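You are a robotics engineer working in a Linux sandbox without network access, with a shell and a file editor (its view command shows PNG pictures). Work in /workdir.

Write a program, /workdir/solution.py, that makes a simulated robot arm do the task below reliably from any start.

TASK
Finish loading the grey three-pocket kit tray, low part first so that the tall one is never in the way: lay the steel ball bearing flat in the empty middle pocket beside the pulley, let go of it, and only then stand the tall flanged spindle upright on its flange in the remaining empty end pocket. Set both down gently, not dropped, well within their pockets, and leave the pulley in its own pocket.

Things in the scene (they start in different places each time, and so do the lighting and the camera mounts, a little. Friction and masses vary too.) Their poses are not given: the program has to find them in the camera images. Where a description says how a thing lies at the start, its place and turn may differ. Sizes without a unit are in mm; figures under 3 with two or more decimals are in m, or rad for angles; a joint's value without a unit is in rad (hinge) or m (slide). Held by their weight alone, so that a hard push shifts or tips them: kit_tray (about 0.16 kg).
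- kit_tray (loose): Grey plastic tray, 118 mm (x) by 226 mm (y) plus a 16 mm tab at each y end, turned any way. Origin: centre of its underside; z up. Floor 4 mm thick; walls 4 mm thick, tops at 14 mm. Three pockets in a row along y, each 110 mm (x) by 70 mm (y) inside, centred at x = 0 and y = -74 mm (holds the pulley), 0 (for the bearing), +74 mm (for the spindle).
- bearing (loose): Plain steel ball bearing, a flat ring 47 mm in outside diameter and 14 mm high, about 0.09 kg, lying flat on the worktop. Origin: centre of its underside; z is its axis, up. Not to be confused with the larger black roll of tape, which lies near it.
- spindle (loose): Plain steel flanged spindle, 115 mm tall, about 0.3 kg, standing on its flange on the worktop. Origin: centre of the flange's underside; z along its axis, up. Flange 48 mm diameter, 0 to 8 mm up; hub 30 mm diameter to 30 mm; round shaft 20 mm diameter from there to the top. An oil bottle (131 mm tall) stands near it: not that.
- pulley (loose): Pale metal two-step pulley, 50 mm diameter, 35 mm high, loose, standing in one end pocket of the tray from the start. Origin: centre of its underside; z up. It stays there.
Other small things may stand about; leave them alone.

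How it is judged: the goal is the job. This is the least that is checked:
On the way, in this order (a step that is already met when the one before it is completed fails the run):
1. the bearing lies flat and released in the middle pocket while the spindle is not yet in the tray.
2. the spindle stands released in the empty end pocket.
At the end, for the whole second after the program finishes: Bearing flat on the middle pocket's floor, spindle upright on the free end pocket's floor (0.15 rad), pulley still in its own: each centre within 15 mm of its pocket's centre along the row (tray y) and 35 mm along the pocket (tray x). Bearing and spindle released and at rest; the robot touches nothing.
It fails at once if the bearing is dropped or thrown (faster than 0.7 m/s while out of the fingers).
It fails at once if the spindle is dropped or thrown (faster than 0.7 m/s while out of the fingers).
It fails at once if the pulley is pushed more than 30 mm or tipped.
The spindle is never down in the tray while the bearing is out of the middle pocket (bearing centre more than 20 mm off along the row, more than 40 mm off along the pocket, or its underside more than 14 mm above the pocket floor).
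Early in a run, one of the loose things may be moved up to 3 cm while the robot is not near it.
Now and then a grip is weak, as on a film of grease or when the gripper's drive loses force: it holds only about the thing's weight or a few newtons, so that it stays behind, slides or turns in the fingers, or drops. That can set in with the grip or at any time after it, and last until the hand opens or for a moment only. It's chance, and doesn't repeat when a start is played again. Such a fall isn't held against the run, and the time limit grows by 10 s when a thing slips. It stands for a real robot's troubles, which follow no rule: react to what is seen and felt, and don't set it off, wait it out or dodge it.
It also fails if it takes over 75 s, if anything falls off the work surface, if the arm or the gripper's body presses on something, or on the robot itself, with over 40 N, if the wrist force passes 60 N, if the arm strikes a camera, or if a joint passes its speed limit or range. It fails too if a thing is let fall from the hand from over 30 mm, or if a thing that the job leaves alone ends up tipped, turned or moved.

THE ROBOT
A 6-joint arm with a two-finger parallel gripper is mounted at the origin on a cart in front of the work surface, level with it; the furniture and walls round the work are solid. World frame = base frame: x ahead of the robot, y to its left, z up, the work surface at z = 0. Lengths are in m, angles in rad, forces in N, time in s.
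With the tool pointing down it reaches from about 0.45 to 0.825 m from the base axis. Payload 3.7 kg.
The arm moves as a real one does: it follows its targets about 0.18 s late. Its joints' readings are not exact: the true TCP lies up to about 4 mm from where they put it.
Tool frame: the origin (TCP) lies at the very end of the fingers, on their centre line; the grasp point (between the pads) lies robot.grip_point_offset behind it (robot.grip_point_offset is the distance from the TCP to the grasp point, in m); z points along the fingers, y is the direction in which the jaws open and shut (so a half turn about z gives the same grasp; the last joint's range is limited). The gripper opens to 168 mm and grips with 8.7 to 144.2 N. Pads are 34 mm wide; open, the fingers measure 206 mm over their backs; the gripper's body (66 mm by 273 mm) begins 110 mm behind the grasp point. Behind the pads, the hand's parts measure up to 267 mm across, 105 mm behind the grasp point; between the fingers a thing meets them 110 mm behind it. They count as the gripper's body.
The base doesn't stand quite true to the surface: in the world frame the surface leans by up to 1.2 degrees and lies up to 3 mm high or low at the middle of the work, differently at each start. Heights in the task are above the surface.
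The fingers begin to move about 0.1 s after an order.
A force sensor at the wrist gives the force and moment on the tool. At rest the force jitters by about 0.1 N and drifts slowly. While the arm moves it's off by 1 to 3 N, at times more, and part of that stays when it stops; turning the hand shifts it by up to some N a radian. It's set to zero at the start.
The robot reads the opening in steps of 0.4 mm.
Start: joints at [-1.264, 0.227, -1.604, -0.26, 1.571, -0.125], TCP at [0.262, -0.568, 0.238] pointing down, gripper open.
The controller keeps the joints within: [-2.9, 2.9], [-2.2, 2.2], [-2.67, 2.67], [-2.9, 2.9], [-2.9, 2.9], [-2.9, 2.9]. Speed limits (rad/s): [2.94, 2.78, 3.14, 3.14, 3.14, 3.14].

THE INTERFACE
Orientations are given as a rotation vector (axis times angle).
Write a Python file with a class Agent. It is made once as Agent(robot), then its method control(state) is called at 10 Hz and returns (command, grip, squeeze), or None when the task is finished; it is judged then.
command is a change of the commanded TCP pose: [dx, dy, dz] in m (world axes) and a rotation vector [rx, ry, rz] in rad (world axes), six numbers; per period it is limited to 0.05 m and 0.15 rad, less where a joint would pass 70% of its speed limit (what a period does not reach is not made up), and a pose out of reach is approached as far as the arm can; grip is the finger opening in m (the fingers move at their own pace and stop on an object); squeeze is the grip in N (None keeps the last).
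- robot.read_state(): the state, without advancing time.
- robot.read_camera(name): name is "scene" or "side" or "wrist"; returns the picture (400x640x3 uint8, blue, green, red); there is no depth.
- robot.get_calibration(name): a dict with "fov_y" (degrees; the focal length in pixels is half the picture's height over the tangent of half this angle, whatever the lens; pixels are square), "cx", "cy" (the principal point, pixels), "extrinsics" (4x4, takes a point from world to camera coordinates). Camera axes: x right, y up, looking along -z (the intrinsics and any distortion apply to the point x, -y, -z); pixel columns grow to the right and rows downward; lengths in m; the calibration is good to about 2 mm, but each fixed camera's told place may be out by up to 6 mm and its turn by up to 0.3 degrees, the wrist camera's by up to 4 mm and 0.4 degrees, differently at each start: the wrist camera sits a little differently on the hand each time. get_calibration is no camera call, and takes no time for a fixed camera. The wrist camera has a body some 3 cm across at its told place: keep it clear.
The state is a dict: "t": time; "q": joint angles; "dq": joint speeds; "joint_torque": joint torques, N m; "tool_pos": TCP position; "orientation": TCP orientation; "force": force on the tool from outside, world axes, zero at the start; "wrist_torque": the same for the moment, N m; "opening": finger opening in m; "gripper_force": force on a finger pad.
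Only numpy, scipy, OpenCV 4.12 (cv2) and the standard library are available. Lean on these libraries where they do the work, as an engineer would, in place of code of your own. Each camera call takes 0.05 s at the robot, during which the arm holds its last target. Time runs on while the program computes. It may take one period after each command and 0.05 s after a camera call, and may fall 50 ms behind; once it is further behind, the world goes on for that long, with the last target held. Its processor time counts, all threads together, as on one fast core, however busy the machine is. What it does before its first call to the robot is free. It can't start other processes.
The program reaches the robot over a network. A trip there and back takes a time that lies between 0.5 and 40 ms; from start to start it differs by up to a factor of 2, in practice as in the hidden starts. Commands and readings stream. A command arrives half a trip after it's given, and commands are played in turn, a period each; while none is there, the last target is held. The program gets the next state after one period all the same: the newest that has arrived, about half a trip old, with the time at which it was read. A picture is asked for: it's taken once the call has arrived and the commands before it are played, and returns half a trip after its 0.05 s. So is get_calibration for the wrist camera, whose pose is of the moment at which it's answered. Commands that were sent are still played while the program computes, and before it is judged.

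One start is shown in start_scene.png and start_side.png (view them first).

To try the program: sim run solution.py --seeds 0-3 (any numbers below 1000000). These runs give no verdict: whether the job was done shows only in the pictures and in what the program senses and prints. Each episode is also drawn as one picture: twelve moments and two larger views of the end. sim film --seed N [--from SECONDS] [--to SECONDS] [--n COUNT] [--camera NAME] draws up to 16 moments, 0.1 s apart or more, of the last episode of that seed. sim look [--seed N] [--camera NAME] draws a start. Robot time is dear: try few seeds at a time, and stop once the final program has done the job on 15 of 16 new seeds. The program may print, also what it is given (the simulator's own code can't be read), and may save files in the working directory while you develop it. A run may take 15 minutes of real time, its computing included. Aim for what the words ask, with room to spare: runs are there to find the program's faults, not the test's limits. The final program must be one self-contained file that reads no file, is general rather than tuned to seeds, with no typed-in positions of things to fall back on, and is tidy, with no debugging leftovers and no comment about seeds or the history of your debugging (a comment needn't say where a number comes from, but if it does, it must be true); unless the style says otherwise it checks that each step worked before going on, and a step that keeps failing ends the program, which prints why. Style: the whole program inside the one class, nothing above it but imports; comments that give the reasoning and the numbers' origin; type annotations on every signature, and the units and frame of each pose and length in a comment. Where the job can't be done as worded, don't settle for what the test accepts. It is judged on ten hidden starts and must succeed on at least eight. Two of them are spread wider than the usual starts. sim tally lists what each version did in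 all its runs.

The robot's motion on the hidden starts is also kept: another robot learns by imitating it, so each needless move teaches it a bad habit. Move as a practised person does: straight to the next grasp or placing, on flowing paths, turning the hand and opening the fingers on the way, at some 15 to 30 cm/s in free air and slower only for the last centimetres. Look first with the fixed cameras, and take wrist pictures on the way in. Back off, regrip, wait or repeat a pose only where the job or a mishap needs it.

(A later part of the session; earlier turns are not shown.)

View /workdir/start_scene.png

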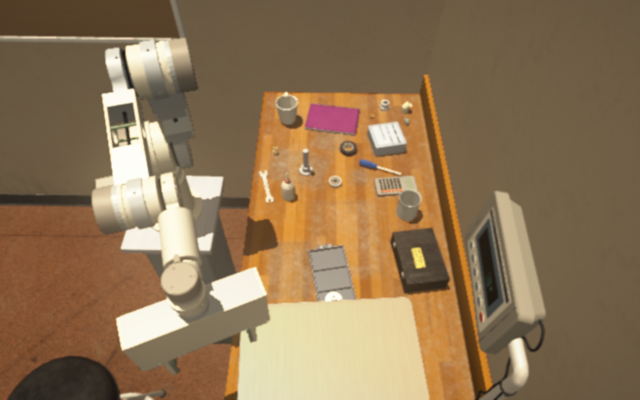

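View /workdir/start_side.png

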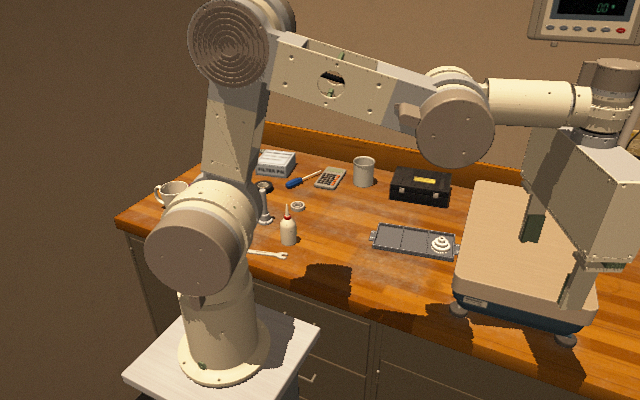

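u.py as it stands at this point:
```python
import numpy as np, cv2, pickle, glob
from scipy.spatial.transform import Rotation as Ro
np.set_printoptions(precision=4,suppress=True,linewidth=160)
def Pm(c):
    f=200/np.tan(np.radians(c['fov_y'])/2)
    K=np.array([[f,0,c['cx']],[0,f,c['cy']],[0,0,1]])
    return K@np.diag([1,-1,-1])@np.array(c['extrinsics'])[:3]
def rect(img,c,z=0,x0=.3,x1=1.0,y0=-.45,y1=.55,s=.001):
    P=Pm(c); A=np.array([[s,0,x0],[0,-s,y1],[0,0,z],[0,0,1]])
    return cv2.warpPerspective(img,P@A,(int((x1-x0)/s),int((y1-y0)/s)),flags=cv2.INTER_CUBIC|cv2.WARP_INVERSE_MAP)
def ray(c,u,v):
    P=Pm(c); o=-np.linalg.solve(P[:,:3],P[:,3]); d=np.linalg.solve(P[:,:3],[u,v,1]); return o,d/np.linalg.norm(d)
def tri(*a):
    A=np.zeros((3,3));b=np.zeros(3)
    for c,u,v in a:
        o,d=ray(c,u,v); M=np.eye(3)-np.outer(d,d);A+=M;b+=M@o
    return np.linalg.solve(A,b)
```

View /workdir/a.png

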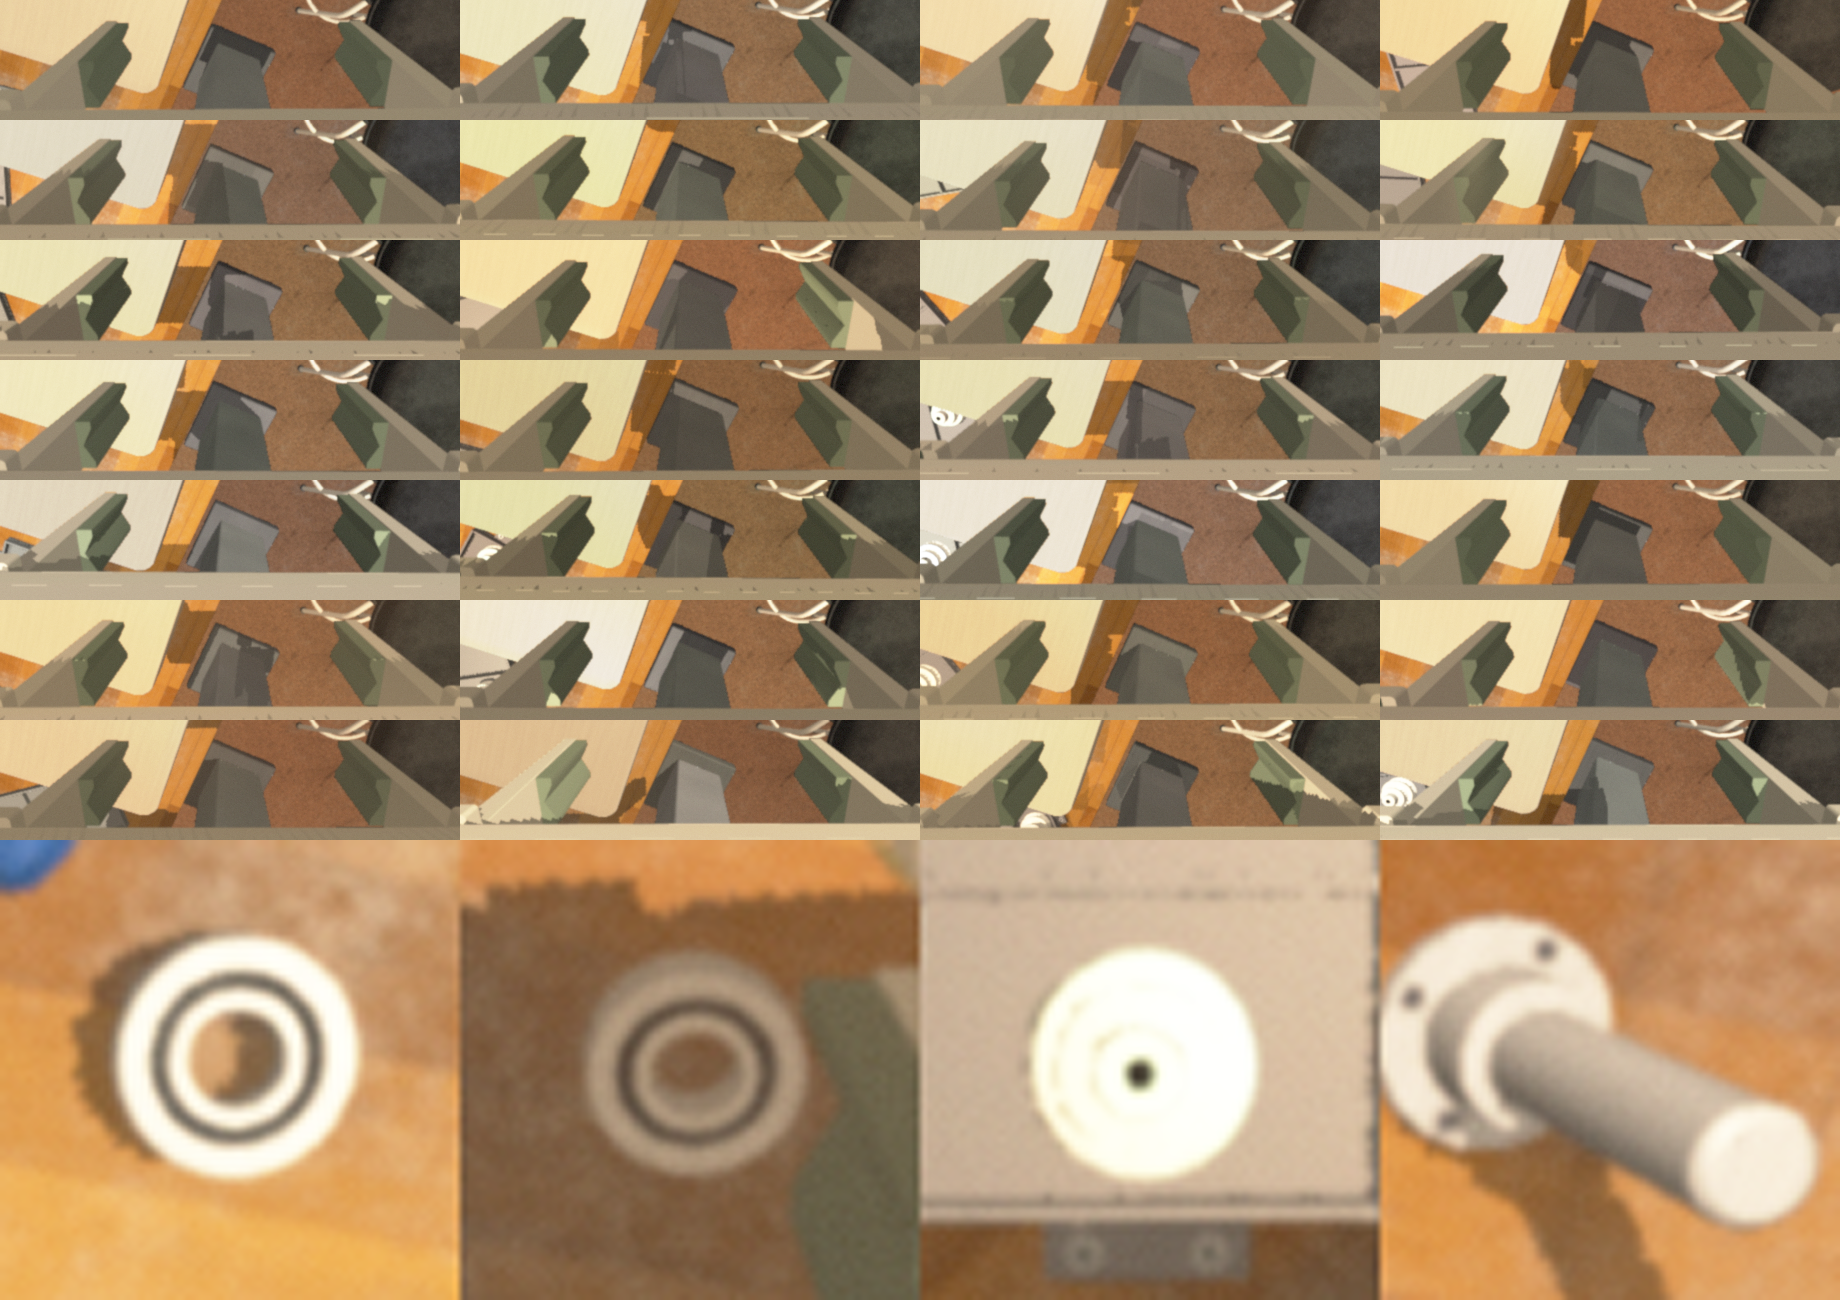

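```bash
cd /workdir; cat > per.py <<'E'
from types import SimpleNamespace
import cv2
import numpy as np
from scipy.optimize import least_squares
from scipy.spatial.transform import Rotation
class Agent:
    SEAL_R=0.0153
    def __init__(self):
        cv2.setNumThreads(1)
        self.solids={
          "tray":[self._box(.059,-.113,.113,0,.014),self._box(.022,-.129,.129,.010,.014)],
          "bearing":[self._drum(.0235,0,.014)],
          "pulley":[self._drum(.025,0,.012)],
          "spindle":[self._drum(.024,0,.008),self._drum(.015,.008,.03),self._drum(.01,.03,.115)],
          "bottle":[self._drum(.02,0,.075)]}
    @staticmethod
    def _drum(r,z0,z1):
        a=np.linspace(0,2*np.pi,48,endpoint=False)
        return np.vstack([np.c_[r*np.cos(a),r*np.sin(a),np.full(48,z)] for z in (z0,z1)])
    @staticmethod
    def _box(hx,y0,y1,z0,z1):
        return np.array([[x,y,z] for x in(-hx,hx) for y in (y0,y1) for z in(z0,z1)])
    @staticmethod
    def _to_world(pose,pts):
        c,s=np.cos(pose[3]),np.sin(pose[3])
        return pts@np.array([[c,s,0],[-s,c,0],[0,0,1]])+pose[:3]
    @staticmethod
    def _project(P,pts):
        h=pts@P[:,:3].T+P[:,3]
        return h[...,:2]/np.maximum(h[...,2:],1e-3)
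    @staticmethod
    def _sample(img,uv):
        flat=uv.reshape(-1,uv.shape[-2],2).astype(np.float32)
        return cv2.remap(img,flat,None,cv2.INTER_LINEAR,borderValue=np.nan).reshape(uv.shape[:-1])
    def _view(self,img,P,tool=None,opening=0):
        f=cv2.GaussianBlur(img.astype(np.float32)+4,(0,0),.6)
        grey=np.minimum(f[...,0]/f[...,2],1); light=np.log(f[...,1])
        if tool is not None:
            m=np.zeros(grey.shape,np.uint8)
            for s in(-1,1):
                o=opening/2
                for b in (self._box(.02,s*(o-.003),s*(o+.023),-.125,.002),self._box(.022,s*o,s*(o+.06),-.125,-.1)):
                    cv2.fillConvexPoly(m,cv2.convexHull(self._project(P@tool,b).round().astype(np.int32)),1)
            m[300:]=1
            grey[m>0]=light[m>0]=np.nan
        return SimpleNamespace(P=P,grey=grey,light=light)
    def _marks(self,view,name,pose,count):
        if name=="seal":
            solids=[self._drum(self.SEAL_R,.014,.014)]
        else: solids=self.solids[name]
        rings=[]
        for solid in solids:
            uv=self._project(view.P,self._to_world(pose,solid))
            i=cv2.convexHull(uv.astype(np.float32),returnPoints=False)[:,0]
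            i=np.r_[i,i[0]]
            e=np.diff(uv[i],axis=0); l=np.hypot(*e.T)+1e-9
            rings.append((solid[i],uv[i[:-1]],np.c_[e[:,1],-e[:,0]]/l[:,None],np.r_[0,np.cumsum(l)]))
        step=sum(r[3][-1] for r in rings)/count
        P,N=[],[]
        for k,(c,_,n,arc) in enumerate(rings):
            s=np.arange(step/2,arc[-1],step)
            p=np.stack([np.interp(s,arc,c[:,j]) for j in range(3)],1); nn=n[np.searchsorted(arc,s)-1]
            out=self._project(view.P,self._to_world(pose,p))+nn
            keep=np.ones(len(s),bool)
            for j,(_,u2,n2,_) in enumerate(rings):
                if j!=k: keep&=(out@n2.T-(u2*n2).sum(1)).max(1)>0
            P.append(p[keep]);N.append(nn[keep])
        return np.vstack(P),np.vstack(N)
    def _scale(self,view,pose):
        return np.linalg.norm(np.cross(view.P[1,:3],view.P[2,:3]))/max(view.P[2]@np.r_[pose[:3],1],.05)
    def _evidence(self,view,name,uv,n,reach):
        if name=="seal":
            return (np.minimum(self._sample(view.light,uv-n*reach),self._sample(view.light,uv+n*reach))-self._sample(view.light,uv))/.15
        img=view.light if name=="pulley" else view.grey
        return (self._sample(img,uv-n*reach)-self._sample(img,uv+n*reach))/.15
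    def _scores(self,views,name,pose,shifts,reach,count=48):
        tot=0
        for v in views:
            p,n=self._marks(v,name,pose,count)
            h=(self._to_world(pose,p)@v.P[:,:3].T+v.P[:,3]).astype(np.float32)[None]+(shifts@v.P[:,:shifts.shape[1]].T).astype(np.float32)[:,None]
            e=self._evidence(v,name,h[...,:2]/h[...,2:],n.astype(np.float32),np.float32(reach*self._scale(v,pose)))
            tot=tot+np.nan_to_num(np.clip(e,-1,1)).mean(1)
        return tot/len(views)
    def _fit(self,views,name,pose,sigma,search=.006):
        prior=pose.copy(); pose=pose.copy()
        for span in (search,.003):
            data=[];total=seen=0
            for v in views:
                p,n=self._marks(v,name,pose,90); k=self._scale(v,pose)
                uv=self._project(v.P,self._to_world(pose,p))
                t=np.arange(-np.ceil(span*k*2)-2,np.ceil(span*k*2)+3)/2
                e=self._evidence(v,name,uv[:,None]+t[:,None]*n[:,None],n[:,None],.003*k if name=="seal" else 1.5)
                vis=np.isfinite(e).all(1); e=np.nan_to_num(e)
                j=e[:,1:-1].argmax(1)+1; i=np.arange(len(j)); a,b,c=e[i,j-1],e[i,j],e[i,j+1]
                ok=vis&(b>.5)&(b>=a)&(b>=c)
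                off=t[j]+.25*(c-a)/np.maximum(2*b-a-c,1e-6)
                data.append((v.P,p[ok],n[ok],(uv+off[:,None]*n)[ok])); total+=len(p); seen+=vis.sum()
            def misfit(x):
                return np.concatenate([((self._project(P,self._to_world(x,p))-uv)*n).sum(1) for P,p,n,uv in data]+[(x-prior)/sigma])
            r=least_squares(misfit,pose,loss="soft_l1",f_scale=.5,x_scale=[1,1,1,10],max_nfev=8)
            pose=r.x
        good=(np.abs(r.fun[:-4])<1).sum()
        return pose,good/total,seen/total
E
cat > t1.py <<'E'
from u import *
from per import Agent
import time
A=Agent()
def grid(x0,x1,y0,y1,s):
    g=np.mgrid[x0:x1:s,y0:y1:s].reshape(2,-1).T; r=np.hypot(*g.T); return g[(r>.35)&(r<.86)]
def second(g,s,best,d): return s[np.hypot(*(g-best).T)>d].max()
tiles=[];res={}
for f in sorted(glob.glob('d/s*')):
    D=pickle.load(open(f,'rb')); t0=time.time()
    V=[A._view(D[n][0],Pm(D[n][1])) for n in('scene','side')]
    c=np.array([.55,0,0,0]); g=grid(.28,.86,-.55,.6,.012)
    Y=np.arange(18)*np.pi/18
    S=np.array([A._scores(V,'tray',np.array([.55,0,0,y]),g-c[:2],.012,40) for y in Y])
    i,j=np.unravel_index(S.argmax(),S.shape)
    tray,q,_=A._fit(V,'tray',np.array([*g[j],0,Y[i]]),np.array([.02,.02,.002,.2]),.018)
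    out='tray %.2f/%.2f q%.2f '%(S.max(),second(g,S.max(0),g[j],.1),q); t1=time.time()
    sh=np.mgrid[-.03:.031:.003,-.012:.0121:.003].reshape(2,-1).T
    ps=[]
    for e in(-1,1):
        ps.append(A._scores(V,'pulley',np.r_[A._to_world(tray,np.array([0,e*.074,.004])),0],A._to_world(np.r_[0,0,0,tray[3]],np.c_[sh,0*sh[:,0]]),.005).max())
    if ps[1]>ps[0]: tray[3]+=np.pi
    out+='pul %.2f/%.2f '%(max(ps),min(ps))
    g=grid(.28,.86,-.55,.6,.004)[::1]
    loc=A._to_world(np.r_[0,0,0,-tray[3]],np.c_[g-tray[:2],0*g[:,0]]); g=g[(abs(loc[:,0])>.07)|(abs(loc[:,1])>.125)]
    P={'tray':tray}
    for n in('spindle','bottle','bearing'):
        s=np.concatenate([A._scores(V[:1],n,np.array([.55,.2,0,0]),gg-[.55,.2],.005) for gg in np.array_split(g,2)])
        b=g[s.argmax()]; P[n],q,_=A._fit(V[:1],n,np.r_[b,0,0],np.array([.02,.02,.0002,.1]))
        out+='%s %.2f/%.2f q%.2f '%(n,s.max(),second(g,s,b,.04),q)
        g=g[np.hypot(*(g-b).T)>.04]
    print(out,'%.2f %.2f'%(t1-t0,time.time()-t1)); res[f]=P
    im=cv2.resize(D['scene'][0],None,fx=1.5,fy=1.5)
    P2=dict(P,pulley=np.r_[A._to_world(tray,np.array([0,-.074,.004])),0])
    for (n,p),col in zip(P2.items(),[(0,255,0),(255,0,0),(0,0,255),(255,255,0),(255,0,255)]):
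        for u in A._project(V[0].P,A._to_world(p,A._marks(V[0],n,p,60)[0])): cv2.circle(im,tuple((u*1.5+.25).round().astype(int)),1,col,-1)
    tiles.append(im[150:490,340:620])
pickle.dump(res,open('res.pkl','wb'))
cv2.imwrite('a.png',np.vstack([np.hstack(tiles[7*i:7*i+7]) for i in range(4)]))
E
python3 t1.py
```

View /workdir/a.png

```text
tray 0.97/0.66 q0.78 pul 0.77/0.54 spindle 1.00/0.71 q0.97 bottle 0.85/0.62 q0.74 bearing 1.00/0.82 q1.00  0.27 0.36
tray 0.97/0.77 q0.49 pul 0.90/0.52 spindle 0.91/0.69 q0.88 bottle 0.84/0.66 q0.76 bearing 1.00/0.89 q1.00  0.30 0.35
tray 0.95/0.69 q0.79 pul 0.98/0.60 spindle 1.00/0.75 q0.98 bottle 0.87/0.62 q0.81 bearing 1.00/0.81 q1.00  0.23 0.37
tray 0.85/0.73 q0.69 pul 0.96/0.32 spindle 1.00/0.71 q0.97 bottle 0.83/0.61 q0.71 bearing 1.00/0.79 q1.00  0.24 0.32
tray 0.89/0.74 q0.89 pul 0.88/0.48 spindle 0.98/0.73 q0.92 bottle 0.92/0.64 q0.84 bearing 1.00/0.81 q1.00  0.24 0.32
tray 0.97/0.69 q0.76 pul 1.00/0.63 spindle 0.99/0.56 q0.97 bottle 0.82/0.62 q0.70 bearing 0.97/0.83 q1.00  0.25 0.32
tray 0.69/0.68 q0.53 pul 0.61/0.59 spindle 1.00/0.77 q1.00 bottle 0.95/0.64 q0.83 bearing 1.00/0.85 q1.00  0.24 0.33
tray 0.85/0.69 q0.70 pul 0.98/0.31 spindle 1.00/0.67 q1.00 bottle 0.94/0.66 q0.84 bearing 1.00/0.82 q1.00  0.27 0.35
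tray 0.65/0.63 q0.62 pul 0.59/0.40 spindle 1.00/0.58 q0.98 bottle 0.89/0.68 q0.87 bearing 1.00/0.91 q1.00  0.26 0.35
tray 0.85/0.75 q0.73 pul 0.92/0.43 spindle 1.00/0.68 q0.98 bottle 0.83/0.63 q0.76 bearing 0.99/0.83 q1.00  0.30 0.50
tray 0.98/0.82 q0.82 pul 0.89/0.53 spindle 0.97/0.60 q1.00 bottle 0.78/0.61 q0.88 bearing 1.00/0.89 q1.00  0.23 0.33
tray 0.96/0.71 q0.82 pul 0.93/0.57 spindle 1.00/0.58 q1.00 bottle 0.87/0.64 q0.86 bearing 1.00/0.93 q1.00  0.23 0.33
tray 0.93/0.82 q0.69 pul 0.87/0.59 spindle 1.00/0.70 q1.00 bottle 0.89/0.65 q0.86 bearing 1.00/0.79 q1.00  0.27 0.36
tray 0.93/0.66 q0.79 pul 0.90/0.54 spindle 1.00/0.73 q1.00 bottle 0.86/0.64 q0.86 bearing 1.00/0.80 q1.00  0.25 0.35
tray 0.85/0.65 q0.64 pul 0.98/0.61 spindle 1.00/0.71 q0.97 bottle 0.91/0.65 q0.81 bearing 1.00/0.82 q1.00  0.25 0.35
tray 0.96/0.73 q0.82 pul 0.88/0.52 spindle 1.00/0.67 q0.98 bottle 0.83/0.63 q0.72 bearing 1.00/0.84 q1.00  0.27 0.33
tray 0.92/0.69 q0.82 pul 0.98/0.56 spindle 1.00/0.81 q1.00 bottle 0.93/0.72 q0.91 bearing 1.00/0.90 q1.00  0.24 0.35
tray 0.98/0.71 q0.80 pul 0.94/0.59 spindle 0.96/0.60 q0.95 bottle 0.84/0.64 q0.82 bearing 1.00/0.92 q1.00  0.25 0.36
tray 0.94/0.77 q0.80 pul 0.81/0.61 spindle 1.00/0.64 q1.00 bottle 0.89/0.65 q0.83 bearing 1.00/0.88 q1.00  0.24 0.34
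tray 0.97/0.73 q0.82 pul 0.96/0.53 spindle 0.97/0.59 q0.93 bottle 0.91/0.68 q0.81 bearing 1.00/0.83 q1.00  0.26 0.35
tray 0.99/0.71 q0.77 pul 0.98/0.55 spindle 1.00/0.72 q0.98 bottle 0.84/0.65 q0.73 bearing 1.00/0.80 q1.00  0.27 0.32
tray 0.75/0.71 q0.66 pul 0.83/0.47 spindle 1.00/0.83 q0.92 bottle 0.82/0.64 q0.86 bearing 1.00/0.85 q1.00  0.25 0.36
tray 0.74/0.68 q0.66 pul 0.90/0.48 spindle 1.00/0.62 q0.98 bottle 0.88/0.62 q0.78 bearing 0.99/0.79 q1.00  0.27 0.34
tray 0.97/0.64 q0.73 pul 0.94/0.57 spindle 1.00/0.66 q0.97 bottle 0.87/0.69 q0.92 bearing 1.00/0.85 q1.00  0.25 0.34
tray 0.87/0.68 q0.72 pul 0.97/0.49 spindle 0.92/0.66 q0.87 bottle 0.95/0.65 q0.69 bearing 1.00/0.82 q1.00  0.23 0.32
tray 0.98/0.69 q0.86 pul 1.00/0.64 spindle 0.98/0.80 q0.92 bottle 0.90/0.64 q0.61 bearing 1.00/0.80 q1.00  0.25 0.33
tray 0.88/0.72 q0.64 pul 0.86/0.63 spindle 0.98/0.68 q0.97 bottle 0.85/0.67 q0.76 bearing 0.88/0.83 q0.88  0.25 0.34
tray 0.95/0.77 q0.82 pul 0.88/0.46 spindle 1.00/0.75 q0.97 bottle 0.91/0.70 q0.87 bearing 1.00/0.93 q1.00  0.29 0.36
```

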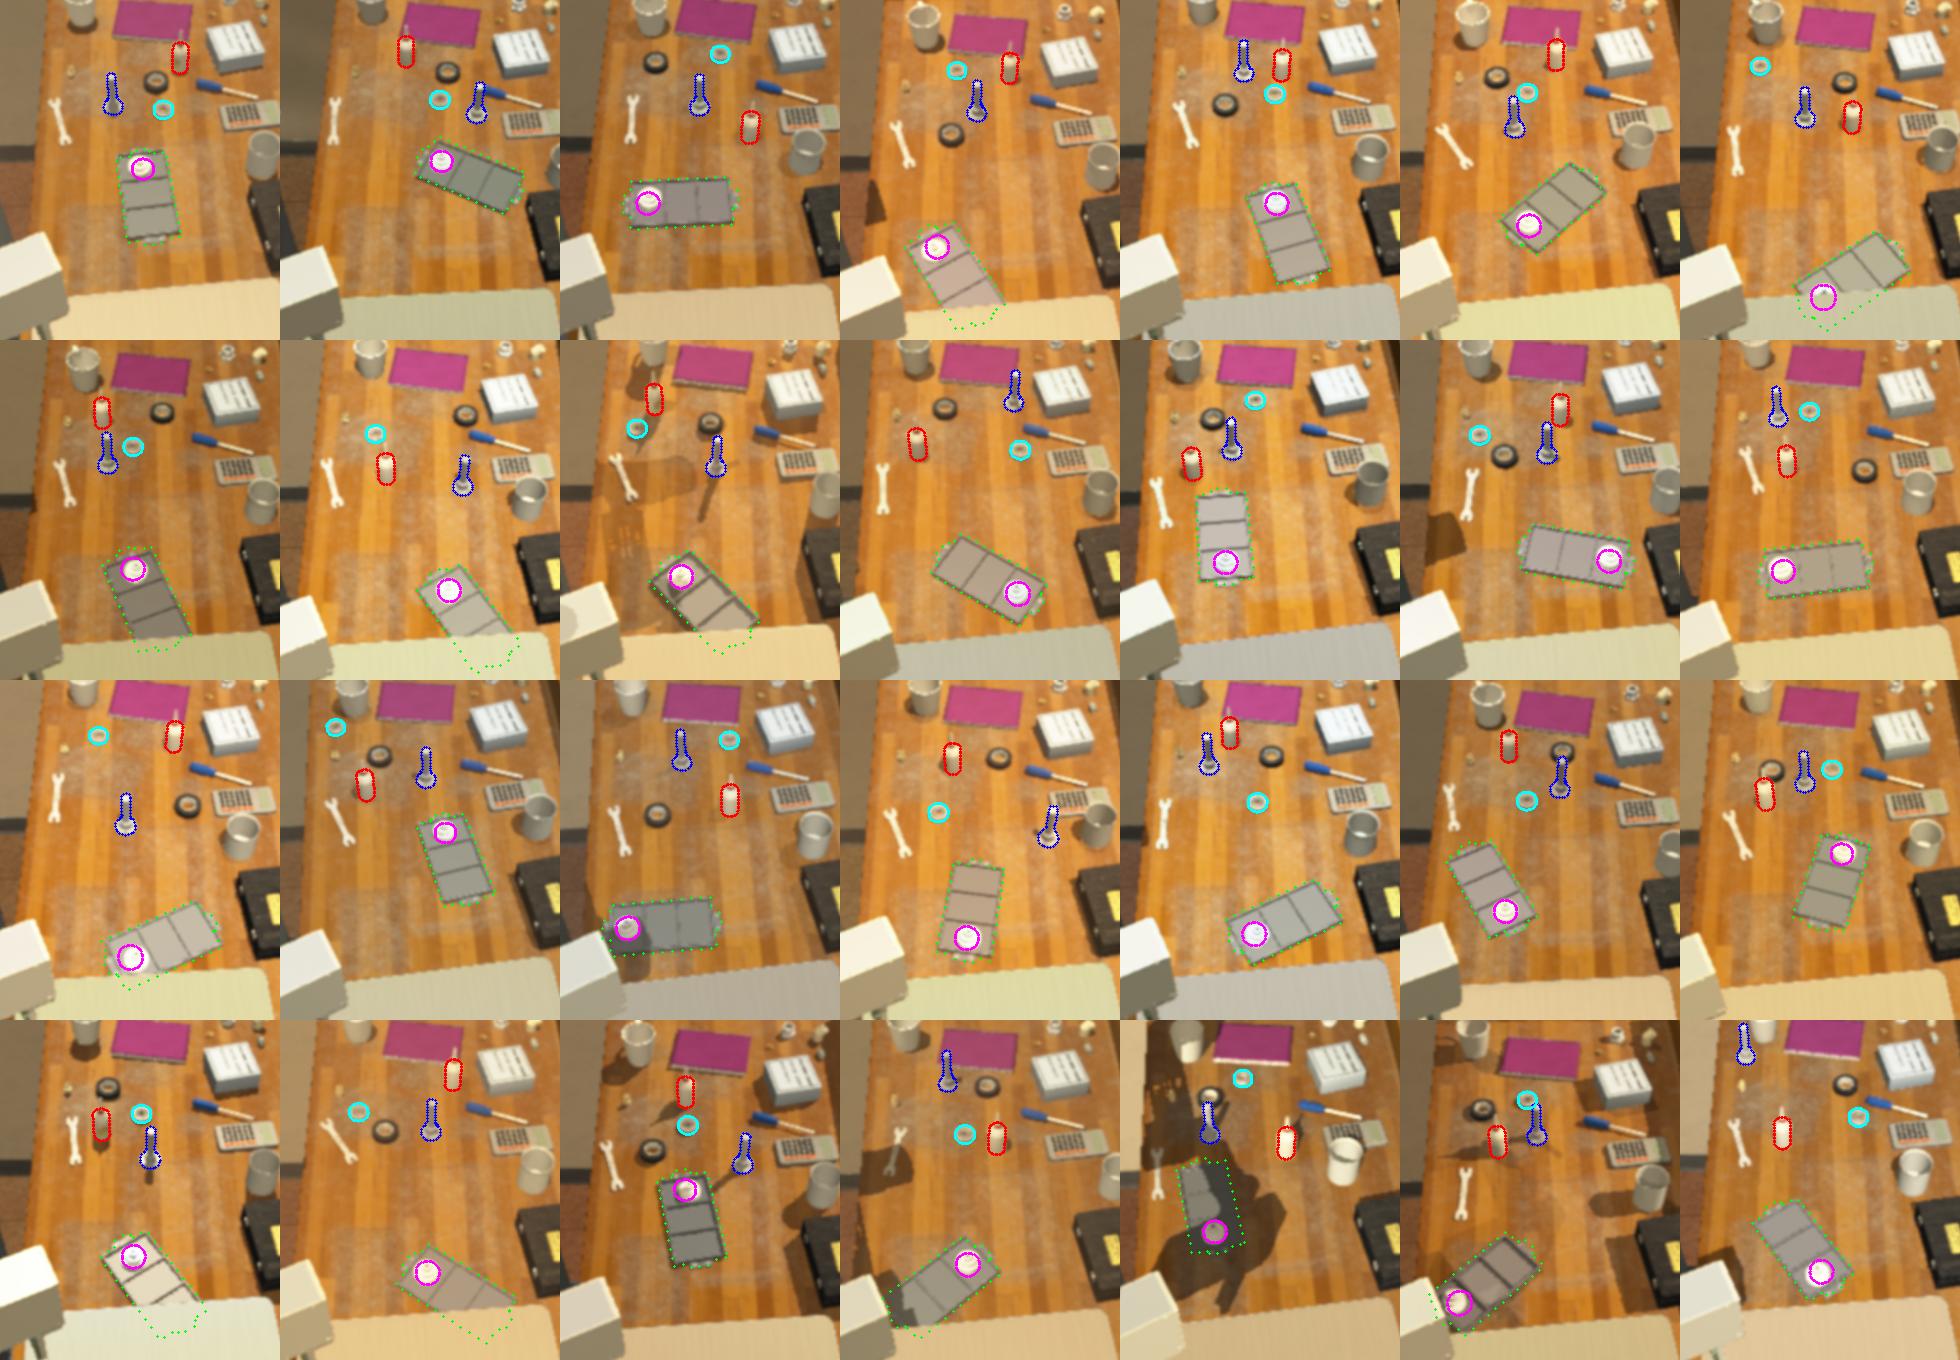

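```bash
cd /workdir; cat > t2.py <<'E'
from u import *
from per import Agent
import time
A=Agent(); res=pickle.load(open('res.pkl','rb'))
def T(s):
    M=np.eye(4);M[:3,:3]=Ro.from_rotvec(s['orientation']).as_matrix();M[:3,3]=s['tool_pos'];return M
def mix(a,b,w):
    M=np.eye(4);ra,rb=Ro.from_rotvec(a['orientation']),Ro.from_rotvec(b['orientation'])
    M[:3,:3]=(Ro.from_rotvec(w*(rb*ra.inv()).as_rotvec())*ra).as_matrix();M[:3,3]=a['tool_pos']*(1-w)+b['tool_pos']*w;return M
sh=np.mgrid[-.036:.037:.002,-.036:.037:.002].reshape(2,-1).T
for f in sorted(glob.glob('d/sv*')):
    D=pickle.load(open(f,'rb')); PT=Pm(D['wrist'][1])@T(D['st']); print(f)
    for n,m in (('tray','tray'),('bearing','seal'),('bearing','bearing'),('spindle','spindle')):
      print(' ',m,(res[f][n]*1000).round(1))
      for k,(im,c,s,t0,t1,t2) in enumerate(D['w']):
        o=''
        for lag in (.05,0):
            tt=time.time()
            M=mix(t0,t1,1-lag/(t1['t']-t0['t'])); v=A._view(im,PT@np.linalg.inv(M),M,t1['opening'])
            p=res[f][n].copy()
            s=A._scores([v],m,p,sh,.003); p[:2]+=sh[s.argmax()]
            if s.max()<.5: break
            p,q,seen=A._fit([v],m,p,np.array([.02,.02,.02,.2]))
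            o+='%s s%.2f q%.2f v%.2f %dms | '%((p*1000).round(1),s.max(),q,seen,(time.time()-tt)*1000)
        if o: print('    ',k,o)
E
python3 t2.py | head -190
```

```text
d/sv_1799222823447.pkl
  tray [ 411.8 -112.2   -4.3  522.1]
     3 [ 406.8 -108.7   -3.7  520.2] s0.73 q0.66 v0.72 30ms | [410.9 -95.6  -4.6 545.4] s0.74 q0.66 v0.72 19ms | 
     4 [ 405.7 -110.7   -7.5  525.8] s0.66 q0.60 v0.65 18ms | [409.8 -99.4  -9.6 553.1] s0.51 q0.60 v0.65 17ms | 
  seal [489.  140.9   0.   -0.9]
     6 [465.6 144.2  -1.5   5.6] s1.00 q1.00 v1.00 21ms | [466.1 150.1  -2.8   2.3] s1.00 q1.00 v1.00 20ms | 
     7 [465.5 143.9  -2.4   6.1] s0.71 q0.67 v0.67 16ms | [465.7 144.6  -2.4  10.1] s0.69 q0.67 v0.67 17ms | 
     8 [467.4 144.6   1.3  16.8] s0.69 q0.66 v0.66 17ms | [467.4 144.6   1.2  16.9] s0.69 q0.66 v0.66 15ms | 
  bearing [489.  140.9   0.   -0.9]
     6 [468.2 144.7   5.3 -24.2] s1.00 q1.00 v1.00 19ms | [468.6 150.7   3.8 -16.7] s1.00 q1.00 v1.00 15ms | 
     7 [466.1 144.4   0.1  33.4] s0.67 q0.64 v0.64 19ms | [466.4 145.2   0.3  35.4] s0.67 q0.64 v0.64 19ms | 
     8 [467.  144.8   1.9  41.9] s0.65 q0.63 v0.63 16ms | [467.  144.9   2.   43. ] s0.65 q0.63 v0.63 14ms | 
  spindle [572.2 184.1   0.   -3. ]
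     4 [564.3 197.7 -11.  -20.9] s0.93 q0.95 v1.00 19ms | [560.  213.1 -13.3 -20.9] s0.93 q0.93 v1.00 17ms | 
     5 [564.9 191.8 -10.5   6.7] s1.00 q0.85 v1.00 20ms | [563.2 203.9 -12.8  36.4] s1.00 q0.84 v1.00 18ms | 
     6 [568.8 185.7  -1.7 -13.9] s1.00 q0.93 v1.00 16ms | [568.5 193.2  -3.5 -10.1] s1.00 q0.93 v1.00 17ms | 
     7 [569.4 185.8  -1.7  10.7] s1.00 q0.91 v0.91 14ms | [569.4 186.8  -1.9   9.3] s1.00 q0.91 v0.91 17ms | 
     8 [569.4 185.8  -1.5  33.2] s1.00 q0.89 v0.89 18ms | [569.4 185.9  -1.5  26.2] s1.00 q0.89 v0.89 18ms | 
d/sv_1799222823557.pkl
  tray [ 577.4  -92.3   -3.5 2820.3]
     2 [ 570.9  -84.1   -1.  2824.4] s0.52 q0.42 v0.51 17ms | [ 573.5  -67.5   -0.9 2845. ] s0.52 q0.40 v0.51 15ms | 
     3 [ 570.6  -86.    -2.1 2823.2] s0.79 q0.70 v0.85 17ms | [ 574.   -68.6   -3.  2848.8] s0.68 q0.72 v0.85 17ms | 
     4 [ 570.6  -87.8   -4.1 2823. ] s0.98 q0.83 v1.00 16ms | [ 574.   -72.1   -6.4 2850.3] s0.86 q0.83 v1.00 22ms | 
     5 [ 572.2  -87.4   -3.  2828.6] s0.92 q0.87 v1.00 17ms | [ 577.   -75.1   -4.9 2851.2] s0.81 q0.87 v1.00 19ms | 
     6 [ 572.8  -88.8   -2.5 2826.8] s0.88 q0.81 v1.00 15ms | [ 576.8  -81.4   -3.9 2841.9] s0.83 q0.77 v1.00 18ms | 
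     7 [ 572.3  -90.5   -2.4 2825.9] s0.87 q0.77 v0.98 19ms | [ 572.9  -89.6   -2.4 2827.8] s0.86 q0.77 v0.98 21ms | 
     8 [ 572.5  -90.3   -2.5 2825.1] s0.86 q0.71 v0.96 23ms | [ 572.5  -90.2   -2.5 2825.2] s0.86 q0.71 v0.96 19ms | 
  seal [588.6 241.5   0.   -6.3]
     4 [578.7 240.1   0.2  -6.1] s1.00 q1.00 v1.00 21ms | [573.2 255.8  -1.8  -3.9] s0.85 q1.00 v1.00 23ms | 
     5 [579.2 240.3   0.7  -9.1] s0.99 q1.00 v1.00 21ms | [576.3 252.6  -1.2 -12.6] s1.00 q1.00 v1.00 21ms | 
     6 [571.9 220.7   1.6  -8.6] s0.95 q1.00 v1.00 22ms | [571.3 228.    0.2 -10.4] s1.00 q1.00 v1.00 19ms | 
     7 [573.  219.7   4.2 -19.8] s0.99 q1.00 v1.00 25ms | [573.  220.6   4.  -25.5] s0.91 q1.00 v1.00 25ms | 
     8 [572.7 219.7   2.7 -28.5] s0.99 q1.00 v1.00 18ms | [572.6 219.8   2.7 -28.3] s0.99 q1.00 v1.00 23ms | 
  bearing [588.6 241.5   0.   -6.3]
     4 [577.4 247.   -6.8 -13.9] s1.00 q1.00 v1.00 17ms | [571.7 262.7  -8.9  14.9] s1.00 q1.00 v1.00 24ms | 
     5 [577.  244.8  -7.7   1.2] s1.00 q1.00 v1.00 22ms | [574.  257.1  -9.5 -34. ] s1.00 q1.00 v1.00 21ms | 
     6 [568.5 222.   -8.3 -23.4] s1.00 q1.00 v1.00 23ms | [567.7 229.3  -9.9 -10.5] s1.00 q1.00 v1.00 20ms | 
     7 [569.2 219.1  -6.5 -24.5] s1.00 q1.00 v1.00 22ms | [569.2 220.   -6.5 -24.1] s1.00 q1.00 v1.00 20ms | 
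     8 [569.1 219.   -7.3 -25.6] s1.00 q1.00 v1.00 23ms | [569.  219.   -7.3 -20.7] s1.00 q1.00 v1.00 22ms | 
  spindle [518.5 197.8  -0.   -1.1]
     6 [505.3 196.   -9.7 -30.6] s0.92 q0.80 v1.00 23ms | [505.  202.4 -11.2 -11.1] s0.90 q0.82 v1.00 18ms | 
     7 [503.5 192.  -16.3 -17.8] s0.98 q0.81 v1.00 27ms | [503.7 192.8 -16.1   3.6] s0.98 q0.81 v1.00 21ms | 
     8 [503.4 191.8 -16.5  -6. ] s0.98 q0.83 v1.00 19ms | [503.4 191.9 -16.4  -5.8] s0.98 q0.85 v1.00 22ms | 
d/sv_1799222827547.pkl
  tray [ 544.3 -277.2    1.  3718.9]
     2 [ 539.  -278.5   -6.8 3718.9] s0.62 q0.60 v0.85 19ms | [ 545.9 -262.1   -7.  3739.8] s0.60 q0.60 v0.85 17ms | 
     3 [ 540.  -276.8   -8.4 3729.3] s0.82 q0.81 v1.00 20ms | [ 549.9 -262.2   -6.3 3756.4] s0.73 q0.67 v1.00 25ms | 
     4 [ 538.1 -283.5  -11.1 3728.9] s0.88 q0.87 v1.00 16ms | [ 546.9 -268.6  -13.4 3756.5] s0.74 q0.85 v1.00 14ms | 
     5 [ 538.6 -287.5  -10.7 3728.9] s0.75 q0.73 v0.82 18ms | [ 548.2 -275.9  -12.8 3752.6] s0.72 q0.73 v0.82 16ms | 
  seal [527.1 204.9   0.   -2.5]
     4 [520.9 189.9   1.8  -3. ] s1.00 q0.87 v0.87 24ms | [516.9 203.9  -0.1  -1. ] s0.97 q0.87 v0.87 23ms | 
     6 [523.9 188.8   2.3  -2.5] s1.00 q1.00 v1.00 17ms | [523.7 195.6   0.9  -3.4] s1.00 q1.00 v1.00 18ms | 
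     7 [524.5 187.    2.  -10. ] s1.00 q1.00 v1.00 17ms | [524.5 187.9   1.8 -14. ] s1.00 q1.00 v1.00 16ms | 
     8 [523.8 186.7   0.1 -37.5] s0.99 q1.00 v1.00 16ms | [523.8 186.7   0.  -37.2] s0.99 q1.00 v1.00 16ms | 
  bearing [527.1 204.9   0.   -2.5]
     4 [520.3 190.6   1.6  25.1] s0.82 q0.71 v0.71 15ms | [516.2 204.7  -0.4  35.6] s0.82 q0.71 v0.71 15ms | 
     5 [521.4 188.7   1.6  18.7] s0.56 q0.50 v0.50 15ms | [520.1 199.3   1.3 -13. ] s0.58 q0.49 v0.49 17ms | 
     6 [521.  188.7  -4.  -50.1] s1.00 q1.00 v1.00 17ms | [520.6 195.4  -5.7 -32.3] s1.00 q1.00 v1.00 17ms | 
     7 [523.2 186.2  -0.  -58.7] s1.00 q1.00 v1.00 18ms | [523.3 187.1  -0.  -54.4] s1.00 q1.00 v1.00 19ms | 
     8 [523.2 186.1  -0.4 -60.5] s1.00 q1.00 v1.00 19ms | [523.2 186.2  -0.4 -61.6] s1.00 q1.00 v1.00 18ms | 
  spindle [546.1  58.8  -0.    8.4]
     4 [548.6  76.6  -1.3  17.5] s0.62 q0.53 v0.56 18ms | [547.3  92.5  -5.9   4.3] s0.63 q0.52 v0.57 22ms | 
     5 [547.9  73.8 -12.1  -2.2] s0.99 q0.87 v1.00 18ms | [548.9  85.6 -14.1  16.2] s0.95 q0.85 v1.00 18ms | 
     6 [550.9  72.   -6.6  35.6] s0.63 q0.60 v0.60 15ms | [552.7  79.6  -6.6  53.9] s0.61 q0.58 v0.60 15ms | 
     7 [550.5  67.8  -8.5 -10.3] s0.90 q0.80 v0.86 15ms | [550.8  68.8  -8.5 -19.1] s0.90 q0.86 v0.88 15ms | 
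     8 [550.5  67.7  -8.5 -10.2] s0.90 q0.86 v0.88 15ms | [550.5  67.8  -8.4 -22. ] s0.90 q0.84 v0.87 16ms | 
d/sv_1799222962220.pkl
  tray [ 612.6 -276.    -9.3 4072. ]
     2 [ 606.  -279.    -9.2 4076.3] s0.72 q0.63 v0.90 16ms | [ 612.9 -261.3   -9.5 4096.9] s0.72 q0.63 v0.90 12ms | 
     3 [ 605.9 -279.4   -6.3 4091.2] s0.88 q0.69 v0.79 15ms | [ 614.4 -261.2   -7.1 4116.8] s0.74 q0.69 v0.79 15ms | 
     4 [ 603.9 -285.2  -10.5 4095.8] s0.79 q0.77 v0.79 15ms | [ 612.9 -268.5  -12.8 4123.3] s0.64 q0.77 v0.79 14ms | 
     5 [ 603.9 -287.7  -10.3 4103.7] s0.76 q0.72 v0.80 16ms | [ 613.6 -274.5  -12.4 4128.2] s0.65 q0.72 v0.80 17ms | 
  seal [392.1 227.9   0.   -6.5]
  bearing [392.1 227.9   0.   -6.5]
  spindle [574.  160.9  -0.    3.1]
     4 [560.5 161.2 -15.4   8.2] s1.00 q0.96 v1.00 20ms | [557.2 176.6 -17.7  29.2] s1.00 q0.96 v1.00 19ms | 
     5 [548.7 160.2   0.5   3.8] s0.65 q0.52 v0.52 16ms | [547.6 172.   -2.    4. ] s0.65 q0.49 v0.49 17ms | 
     6 [546.  158.3 -15.3  -1.3] s1.00 q0.81 v1.00 19ms | [546.2 165.4 -16.8   8.6] s1.00 q0.81 v1.00 16ms | 
     7 [548.6 157.6  -3.4   4.8] s0.60 q0.49 v0.51 17ms | [548.8 158.6  -3.1 -15.5] s0.62 q0.49 v0.49 17ms | 
     8 [548.5 157.6  -3.7   7.9] s0.60 q0.49 v0.49 16ms | [548.5 157.6  -3.7   7.2] s0.60 q0.49 v0.49 15ms | 
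d/sv_1799222986081.pkl
  tray [ 493.8  -89.4   12.5 3325. ]
     3 [ 493.6  -75.1   -3.  3329. ] s0.70 q0.61 v0.72 18ms | [ 496.8  -59.8   -3.7 3353.3] s0.65 q0.61 v0.70 19ms | 
     4 [ 494.8  -76.7   -6.3 3332.7] s0.71 q0.71 v0.88 17ms | [ 498.   -63.2   -8.4 3360.5] s0.59 q0.75 v0.90 18ms | 
     5 [ 496.5  -79.2   -5.8 3333.2] s0.64 q0.67 v0.81 16ms | [ 500.9  -68.5   -7.9 3355.7] s0.53 q0.44 v0.81 14ms | 
  seal [486.8 191.7   0.    0.2]
     6 [495.5 172.5  -5.   -8.8] s0.79 q1.00 v1.00 16ms | [495.6 178.9  -6.3  -6.2] s0.99 q1.00 v1.00 21ms | 
     7 [496.9 171.4  -3.6   3.7] s1.00 q1.00 v1.00 15ms | [496.9 172.2  -3.8   4.2] s1.00 q1.00 v1.00 17ms | 
     8 [497.3 171.4  -2.8  -9.3] s1.00 q1.00 v1.00 17ms | [497.3 171.4  -2.8  -9.3] s1.00 q1.00 v1.00 18ms | 
  bearing [486.8 191.7   0.    0.2]
     6 [495.2 172.1  -3.7  32.7] s1.00 q1.00 v1.00 16ms | [495.2 178.5  -5.1 -17.7] s1.00 q1.00 v1.00 17ms | 
     7 [494.4 170.3  -7.1   9.4] s1.00 q0.86 v0.86 17ms | [494.5 171.1  -7.3  11.5] s1.00 q0.86 v0.86 17ms | 
     8 [494.7 170.2  -6.5   0.8] s0.98 q0.82 v0.82 16ms | [494.6 170.2  -6.7   1.4] s0.98 q0.82 v0.82 15ms | 
  spindle [620.5  70.5   0.   -4.2]
     3 [618.6  81.2  -7.3  -5.7] s1.00 q1.00 v1.00 16ms | [617.6  99.7  -8.  -56.3] s1.00 q1.00 v1.00 16ms | 
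     4 [619.1  78.5  -4.7 -44.5] s1.00 q0.98 v1.00 17ms | [618.   95.3  -6.7 -36.5] s1.00 q0.96 v1.00 15ms | 
     5 [622.4  75.3   2.6 -13.1] s1.00 q0.90 v1.00 15ms | [623.3  88.7   0.7  -8. ] s1.00 q0.88 v1.00 17ms | 
     6 [622.   69.2 -12.6  -9.3] s1.00 q0.96 v1.00 17ms | [623.6  77.7 -13.8 -48. ] s0.99 q0.98 v1.00 17ms | 
     7 [622.3  64.1 -15.7   5.8] s1.00 q1.00 v1.00 19ms | [622.6  65.2 -15.5   4.4] s0.99 q0.98 v1.00 16ms | 
     8 [622.2  63.7 -16.    2.9] s1.00 q0.98 v1.00 19ms | [622.2  63.7 -16.1   2.9] s1.00 q0.98 v1.00 17ms | 
d/sv_1799223006947.pkl
  tray [ 454.2 -247.6    3.5 2265.2]
     2 [ 452.4 -243.8   -2.  2272.5] s0.77 q0.75 v0.83 14ms | [ 458.7 -229.2   -2.3 2293.2] s0.76 q0.75 v0.83 18ms | 
     3 [ 451.9 -248.5   -1.5 2264.9] s0.92 q0.88 v0.96 15ms | [ 459.5 -234.3   -2.2 2290.3] s0.88 q0.88 v0.96 13ms | 
     4 [ 453.4 -250.3   -0.2 2265.2] s0.89 q0.77 v0.92 14ms | [ 461.4 -237.7   -2.4 2292.7] s0.82 q0.79 v0.92 14ms | 
     5 [ 453.3 -253.2   -1.9 2263.7] s0.77 q0.67 v0.87 15ms | [ 462.  -243.8   -4.  2287.9] s0.74 q0.67 v0.87 17ms | 
  seal [513.2 171.7   0.   -2.4]
     6 [511.6 159.2   0.2  -8.9] s1.00 q1.00 v1.00 16ms | [511.8 165.8  -1.3 -11. ] s1.00 q1.00 v1.00 17ms | 
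     7 [512.  159.3  -0.4  -0.2] s0.74 q0.68 v0.68 15ms | [512.1 160.1  -0.5  -4. ] s0.72 q0.68 v0.68 15ms | 
     8 [512.1 159.3  -0.1  -2.2] s0.68 q0.64 v0.64 20ms | [512.1 159.3  -0.1  -2.2] s0.68 q0.64 v0.64 18ms | 
  bearing [513.2 171.7   0.   -2.4]
     6 [511.7 159.3   2.  -12.9] s0.99 q1.00 v1.00 14ms | [511.9 165.9   0.5   0.9] s0.99 q1.00 v1.00 13ms | 
     7 [511.5 159.4   0.3 -37.4] s0.66 q0.63 v0.63 15ms | [511.6 160.2  -0.  -37. ] s0.66 q0.63 v0.63 15ms | 
     8 [511.4 159.1  -0.1  -7.3] s0.64 q0.62 v0.62 15ms | [511.3 159.2  -0.1  -6.8] s0.64 q0.62 v0.62 14ms | 
  spindle [471.6 349.8  -0.   -6.2]
     5 [464.9 345.1  -9.2 -11.5] s0.60 q0.55 v0.55 16ms | [459.7 354.5 -10.6 -37.8] s0.61 q0.55 v0.55 20ms | 
     6 [450.6 346.8  -9.9 -13.4] s0.62 q0.61 v0.61 16ms | [447.8 352.6 -11.9  41.8] s0.62 q0.58 v0.58 20ms | 
d/sv_1799223028801.pkl
  tray [428.1 -63.2   0.  148.6]
     3 [418.7 -60.4   1.  149.8] s0.62 q0.53 v0.55 11ms | [421.6 -47.    0.4 177.1] s0.63 q0.54 v0.56 18ms | 
     4 [417.7 -62.8  -3.  148. ] s0.60 q0.50 v0.63 16ms | [420.7 -51.2  -4.9 174. ] s0.60 q0.50 v0.63 16ms | 
  seal [527.2 330.4   0.   -5.7]
     5 [499.  324.    0.8   0.6] s1.00 q1.00 v1.00 38ms | [494.1 334.4  -1.1  -0.4] s0.98 q1.00 v1.00 19ms | 
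     6 [500.5 322.5  -1.   -8. ] s1.00 q1.00 v1.00 17ms | [498.3 328.8  -2.4  -8.9] s1.00 q1.00 v1.00 16ms | 
     7 [501.  322.5  -1.7 -18.2] s0.52 q0.52 v0.52 16ms | [500.8 323.2  -1.7 -19.7] s0.52 q0.52 v0.52 12ms | 
     8 [500.6 322.9  -2.8 -16.7] s0.52 q0.50 v0.50 16ms | [500.6 322.9  -2.7 -16.4] s0.52 q0.50 v0.50 16ms | 
  bearing [527.2 330.4   0.   -5.7]
     4 [517.6 331.2   5.  -38.4] s0.53 q0.52 v0.52 18ms | [509.9 344.4   3.8 -24.4] s0.53 q0.51 v0.51 20ms | 
     5 [497.9 325.9  -1.   -7.6] s1.00 q1.00 v1.00 19ms | [493.  336.3  -2.9   4.3] s1.00 q1.00 v1.00 19ms | 
     6 [499.6 323.5  -2.1 -16.9] s1.00 q0.88 v0.88 16ms | [497.4 329.8  -3.4  -2.5] s1.00 q0.89 v0.89 17ms | 
     7 [499.6 323.3  -3.9 -27.9] s0.58 q0.52 v0.54 15ms | [499.5 324.   -3.8 -42.4] s0.59 q0.53 v0.56 19ms | 
     8 [499.7 323.   -3.2 -18.7] s0.58 q0.51 v0.53 17ms | [499.8 323.   -3.1 -33.8] s0.58 q0.53 v0.54 16ms | 
  spindle [434.9 147.5   0.    8.9]
     6 [427.3 146.4  -0.2  15.8] s0.54 q0.53 v0.53 16ms | [428.2 151.7  -0.7   6.7] s0.57 q0.53 v0.53 15ms | 
d/sv_1799223052755.pkl
  tray [ 413.2 -230.7    1.6 5447.9]
     2 [ 410.3 -226.7    3.8 5457.6] s0.71 q0.69 v0.73 15ms | [ 416.1 -212.9    3.4 5478.4] s0.75 q0.73 v0.75 17ms | 
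     3 [ 411.3 -225.9    3.2 5461. ] s0.92 q0.83 v0.85 16ms | [ 418.5 -212.6    2.4 5486.5] s0.89 q0.83 v0.85 15ms | 
     4 [ 411.9 -228.6    4.2 5460.4] s0.71 q0.50 v0.73 17ms | [ 419.4 -217.     2.3 5487.5] s0.59 q0.54 v0.73 16ms | 
     5 [ 411.4 -229.2    2.5 5463.4] s0.63 q0.56 v0.65 15ms | [ 419.7 -220.6    0.5 5487.5] s0.56 q0.56 v0.65 17ms | 
  seal [517.6 301.    0.   -2.5]
     4 [511.9 309.3  -1.9  -8. ] s0.58 q0.56 v0.56 19ms | [504.7 322.6  -3.4  -8. ] s0.58 q0.54 v0.54 21ms | 
     5 [513.8 304.3   2.2  -1.3] s1.00 q1.00 v1.00 19ms | [509.4 315.1   0.4   6.1] s1.00 q1.00 v1.00 19ms | 
     6 [514.5 305.    2.2   0.7] s1.00 q0.88 v0.88 16ms | [512.5 311.6   0.8   4.4] s1.00 q0.88 v0.88 18ms | 
  bearing [517.6 301.    0.   -2.5]
     5 [512.  306.5  -0.8 -37.5] s1.00 q1.00 v1.00 19ms | [507.5 317.3  -2.6 -26.7] s1.00 q1.00 v1.00 20ms | 
     6 [511.7 306.6  -2.5   1.8] s0.82 q0.74 v0.74 15ms | [509.6 313.2  -4.    9. ] s0.82 q0.74 v0.74 17ms | 
     7 [512.1 305.   -2.9  -7.3] s0.60 q0.57 v0.57 19ms | [512.  305.8  -2.7  -6.3] s0.60 q0.56 v0.56 18ms | 
     8 [511.7 305.3  -4.1  -2.8] s0.58 q0.53 v0.53 19ms | [511.6 305.3  -4.2  -0.9] s0.58 q0.53 v0.53 19ms | 
  spindle [538.3 176.4   0.    0.1]
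     4 [531.9 189.5  -7.4  15.5] s0.88 q0.79 v0.82 14ms | [ 529.1  200.7   -4.3 -137.6] s0.88 q0.75 v0.82 20ms | 
     5 [530.5 186.3 -11.6   2.1] s0.63 q0.58 v0.60 16ms | [528.3 198.  -15.1  -9.2] s0.59 q0.58 v0.58 19ms | 
     6 [515.4 202.5 -12.7 -49.2] s0.89 q0.70 v0.78 16ms | [514.8 209.2 -14.5 -12.6] s0.89 q0.72 v0.82 17ms | 
     7 [516.1 199.8 -11.1  15.3] s0.97 q0.88 v1.00 18ms | [516.2 200.7 -11.2  16.7] s0.96 q0.86 v1.00 16ms | 
     8 [516.4 199.8 -10.9  18.2] s0.97 q0.88 v1.00 17ms | [516.4 199.8 -11.   17.7] s0.97 q0.88 v1.00 19ms | 
d/sv_1799223083975.pkl
  tray [ 497.5 -197.    -1.2  587.4]
     2 [ 490.  -192.7   -4.3  592.3] s0.69 q0.59 v0.70 15ms | [ 495.1 -177.3   -4.7  613.4] s0.70 q0.59 v0.70 16ms | 
     3 [ 491.2 -193.    -1.5  591.7] s0.98 q0.83 v1.00 16ms | [ 497.4 -177.7   -2.4  618.5] s0.93 q0.81 v1.00 15ms | 
     4 [ 489.1 -199.1   -7.3  587.2] s0.87 q0.63 v0.85 15ms | [ 495.6 -185.5   -9.3  614.6] s0.81 q0.65 v0.85 15ms | 
     5 [ 488.6 -201.6   -8.3  578.9] s0.88 q0.67 v0.92 17ms | [ 497.  -193.4  -11.1  601.6] s0.83 q0.71 v0.92 16ms | 
     6 [ 490.3 -203.    -7.7  584.3] s0.52 q0.51 v0.51 15ms | [ 496.3 -196.4   -8.9  600.7] s0.52 q0.51 v0.51 18ms | 
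  seal [643.3 172.6   0.   -2.3]
     5 [631.2 175.4  -5.8  -7.1] s0.72 q0.81 v1.00 18ms | [629.7 189.   -7.5  -1. ] s0.66 q0.81 v1.00 19ms | 
     6 [632.5 174.4  -3.4  -9.6] s1.00 q1.00 v1.00 18ms | [632.4 182.8  -4.9  -9. ] s1.00 q1.00 v1.00 19ms | 
     7 [633.1 171.7  -1.8  -4.2] s1.00 q1.00 v1.00 19ms | [633.1 172.8  -1.9  -3.2] s1.00 q1.00 v1.00 18ms | 
     8 [633.1 171.5  -2.1  -1. ] s1.00 q1.00 v1.00 18ms | [633.1 171.5  -2.1  -1.4] s1.00 q1.00 v1.00 16ms | 
  bearing [643.3 172.6   0.   -2.3]
     3 [628.6 177.3   4.5 -12.2] s1.00 q1.00 v1.00 17ms | [625.3 195.9   3.7  11.3] s1.00 q1.00 v1.00 19ms | 
     4 [630.1 174.9   2.1 -79.5] s1.00 q1.00 v1.00 19ms | [626.4 192.3  -0.2 -72.7] s1.00 q1.00 v1.00 19ms | 
     5 [631.3 174.7   0.9 -16. ] s1.00 q1.00 v1.00 18ms | [629.9 188.3  -0.8 -32.4] s1.00 q1.00 v1.00 16ms | 
     6 [633.  175.    4.1  -2.6] s1.00 q1.00 v1.00 17ms | [632.9 183.4   2.5  -8.3] s1.00 q1.00 v1.00 18ms | 
     7 [632.6 171.2  -3.4  -4.1] s1.00 q1.00 v1.00 17ms | [632.7 172.3  -3.6   4.9] s1.00 q1.00 v1.00 18ms | 
     8 [632.6 170.9  -3.8   3.6] s1.00 q1.00 v1.00 19ms | [632.6 171.   -3.8  -7.4] s1.00 q1.00 v1.00 16ms | 
  spindle [350.  386.    0.    0.1]
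```

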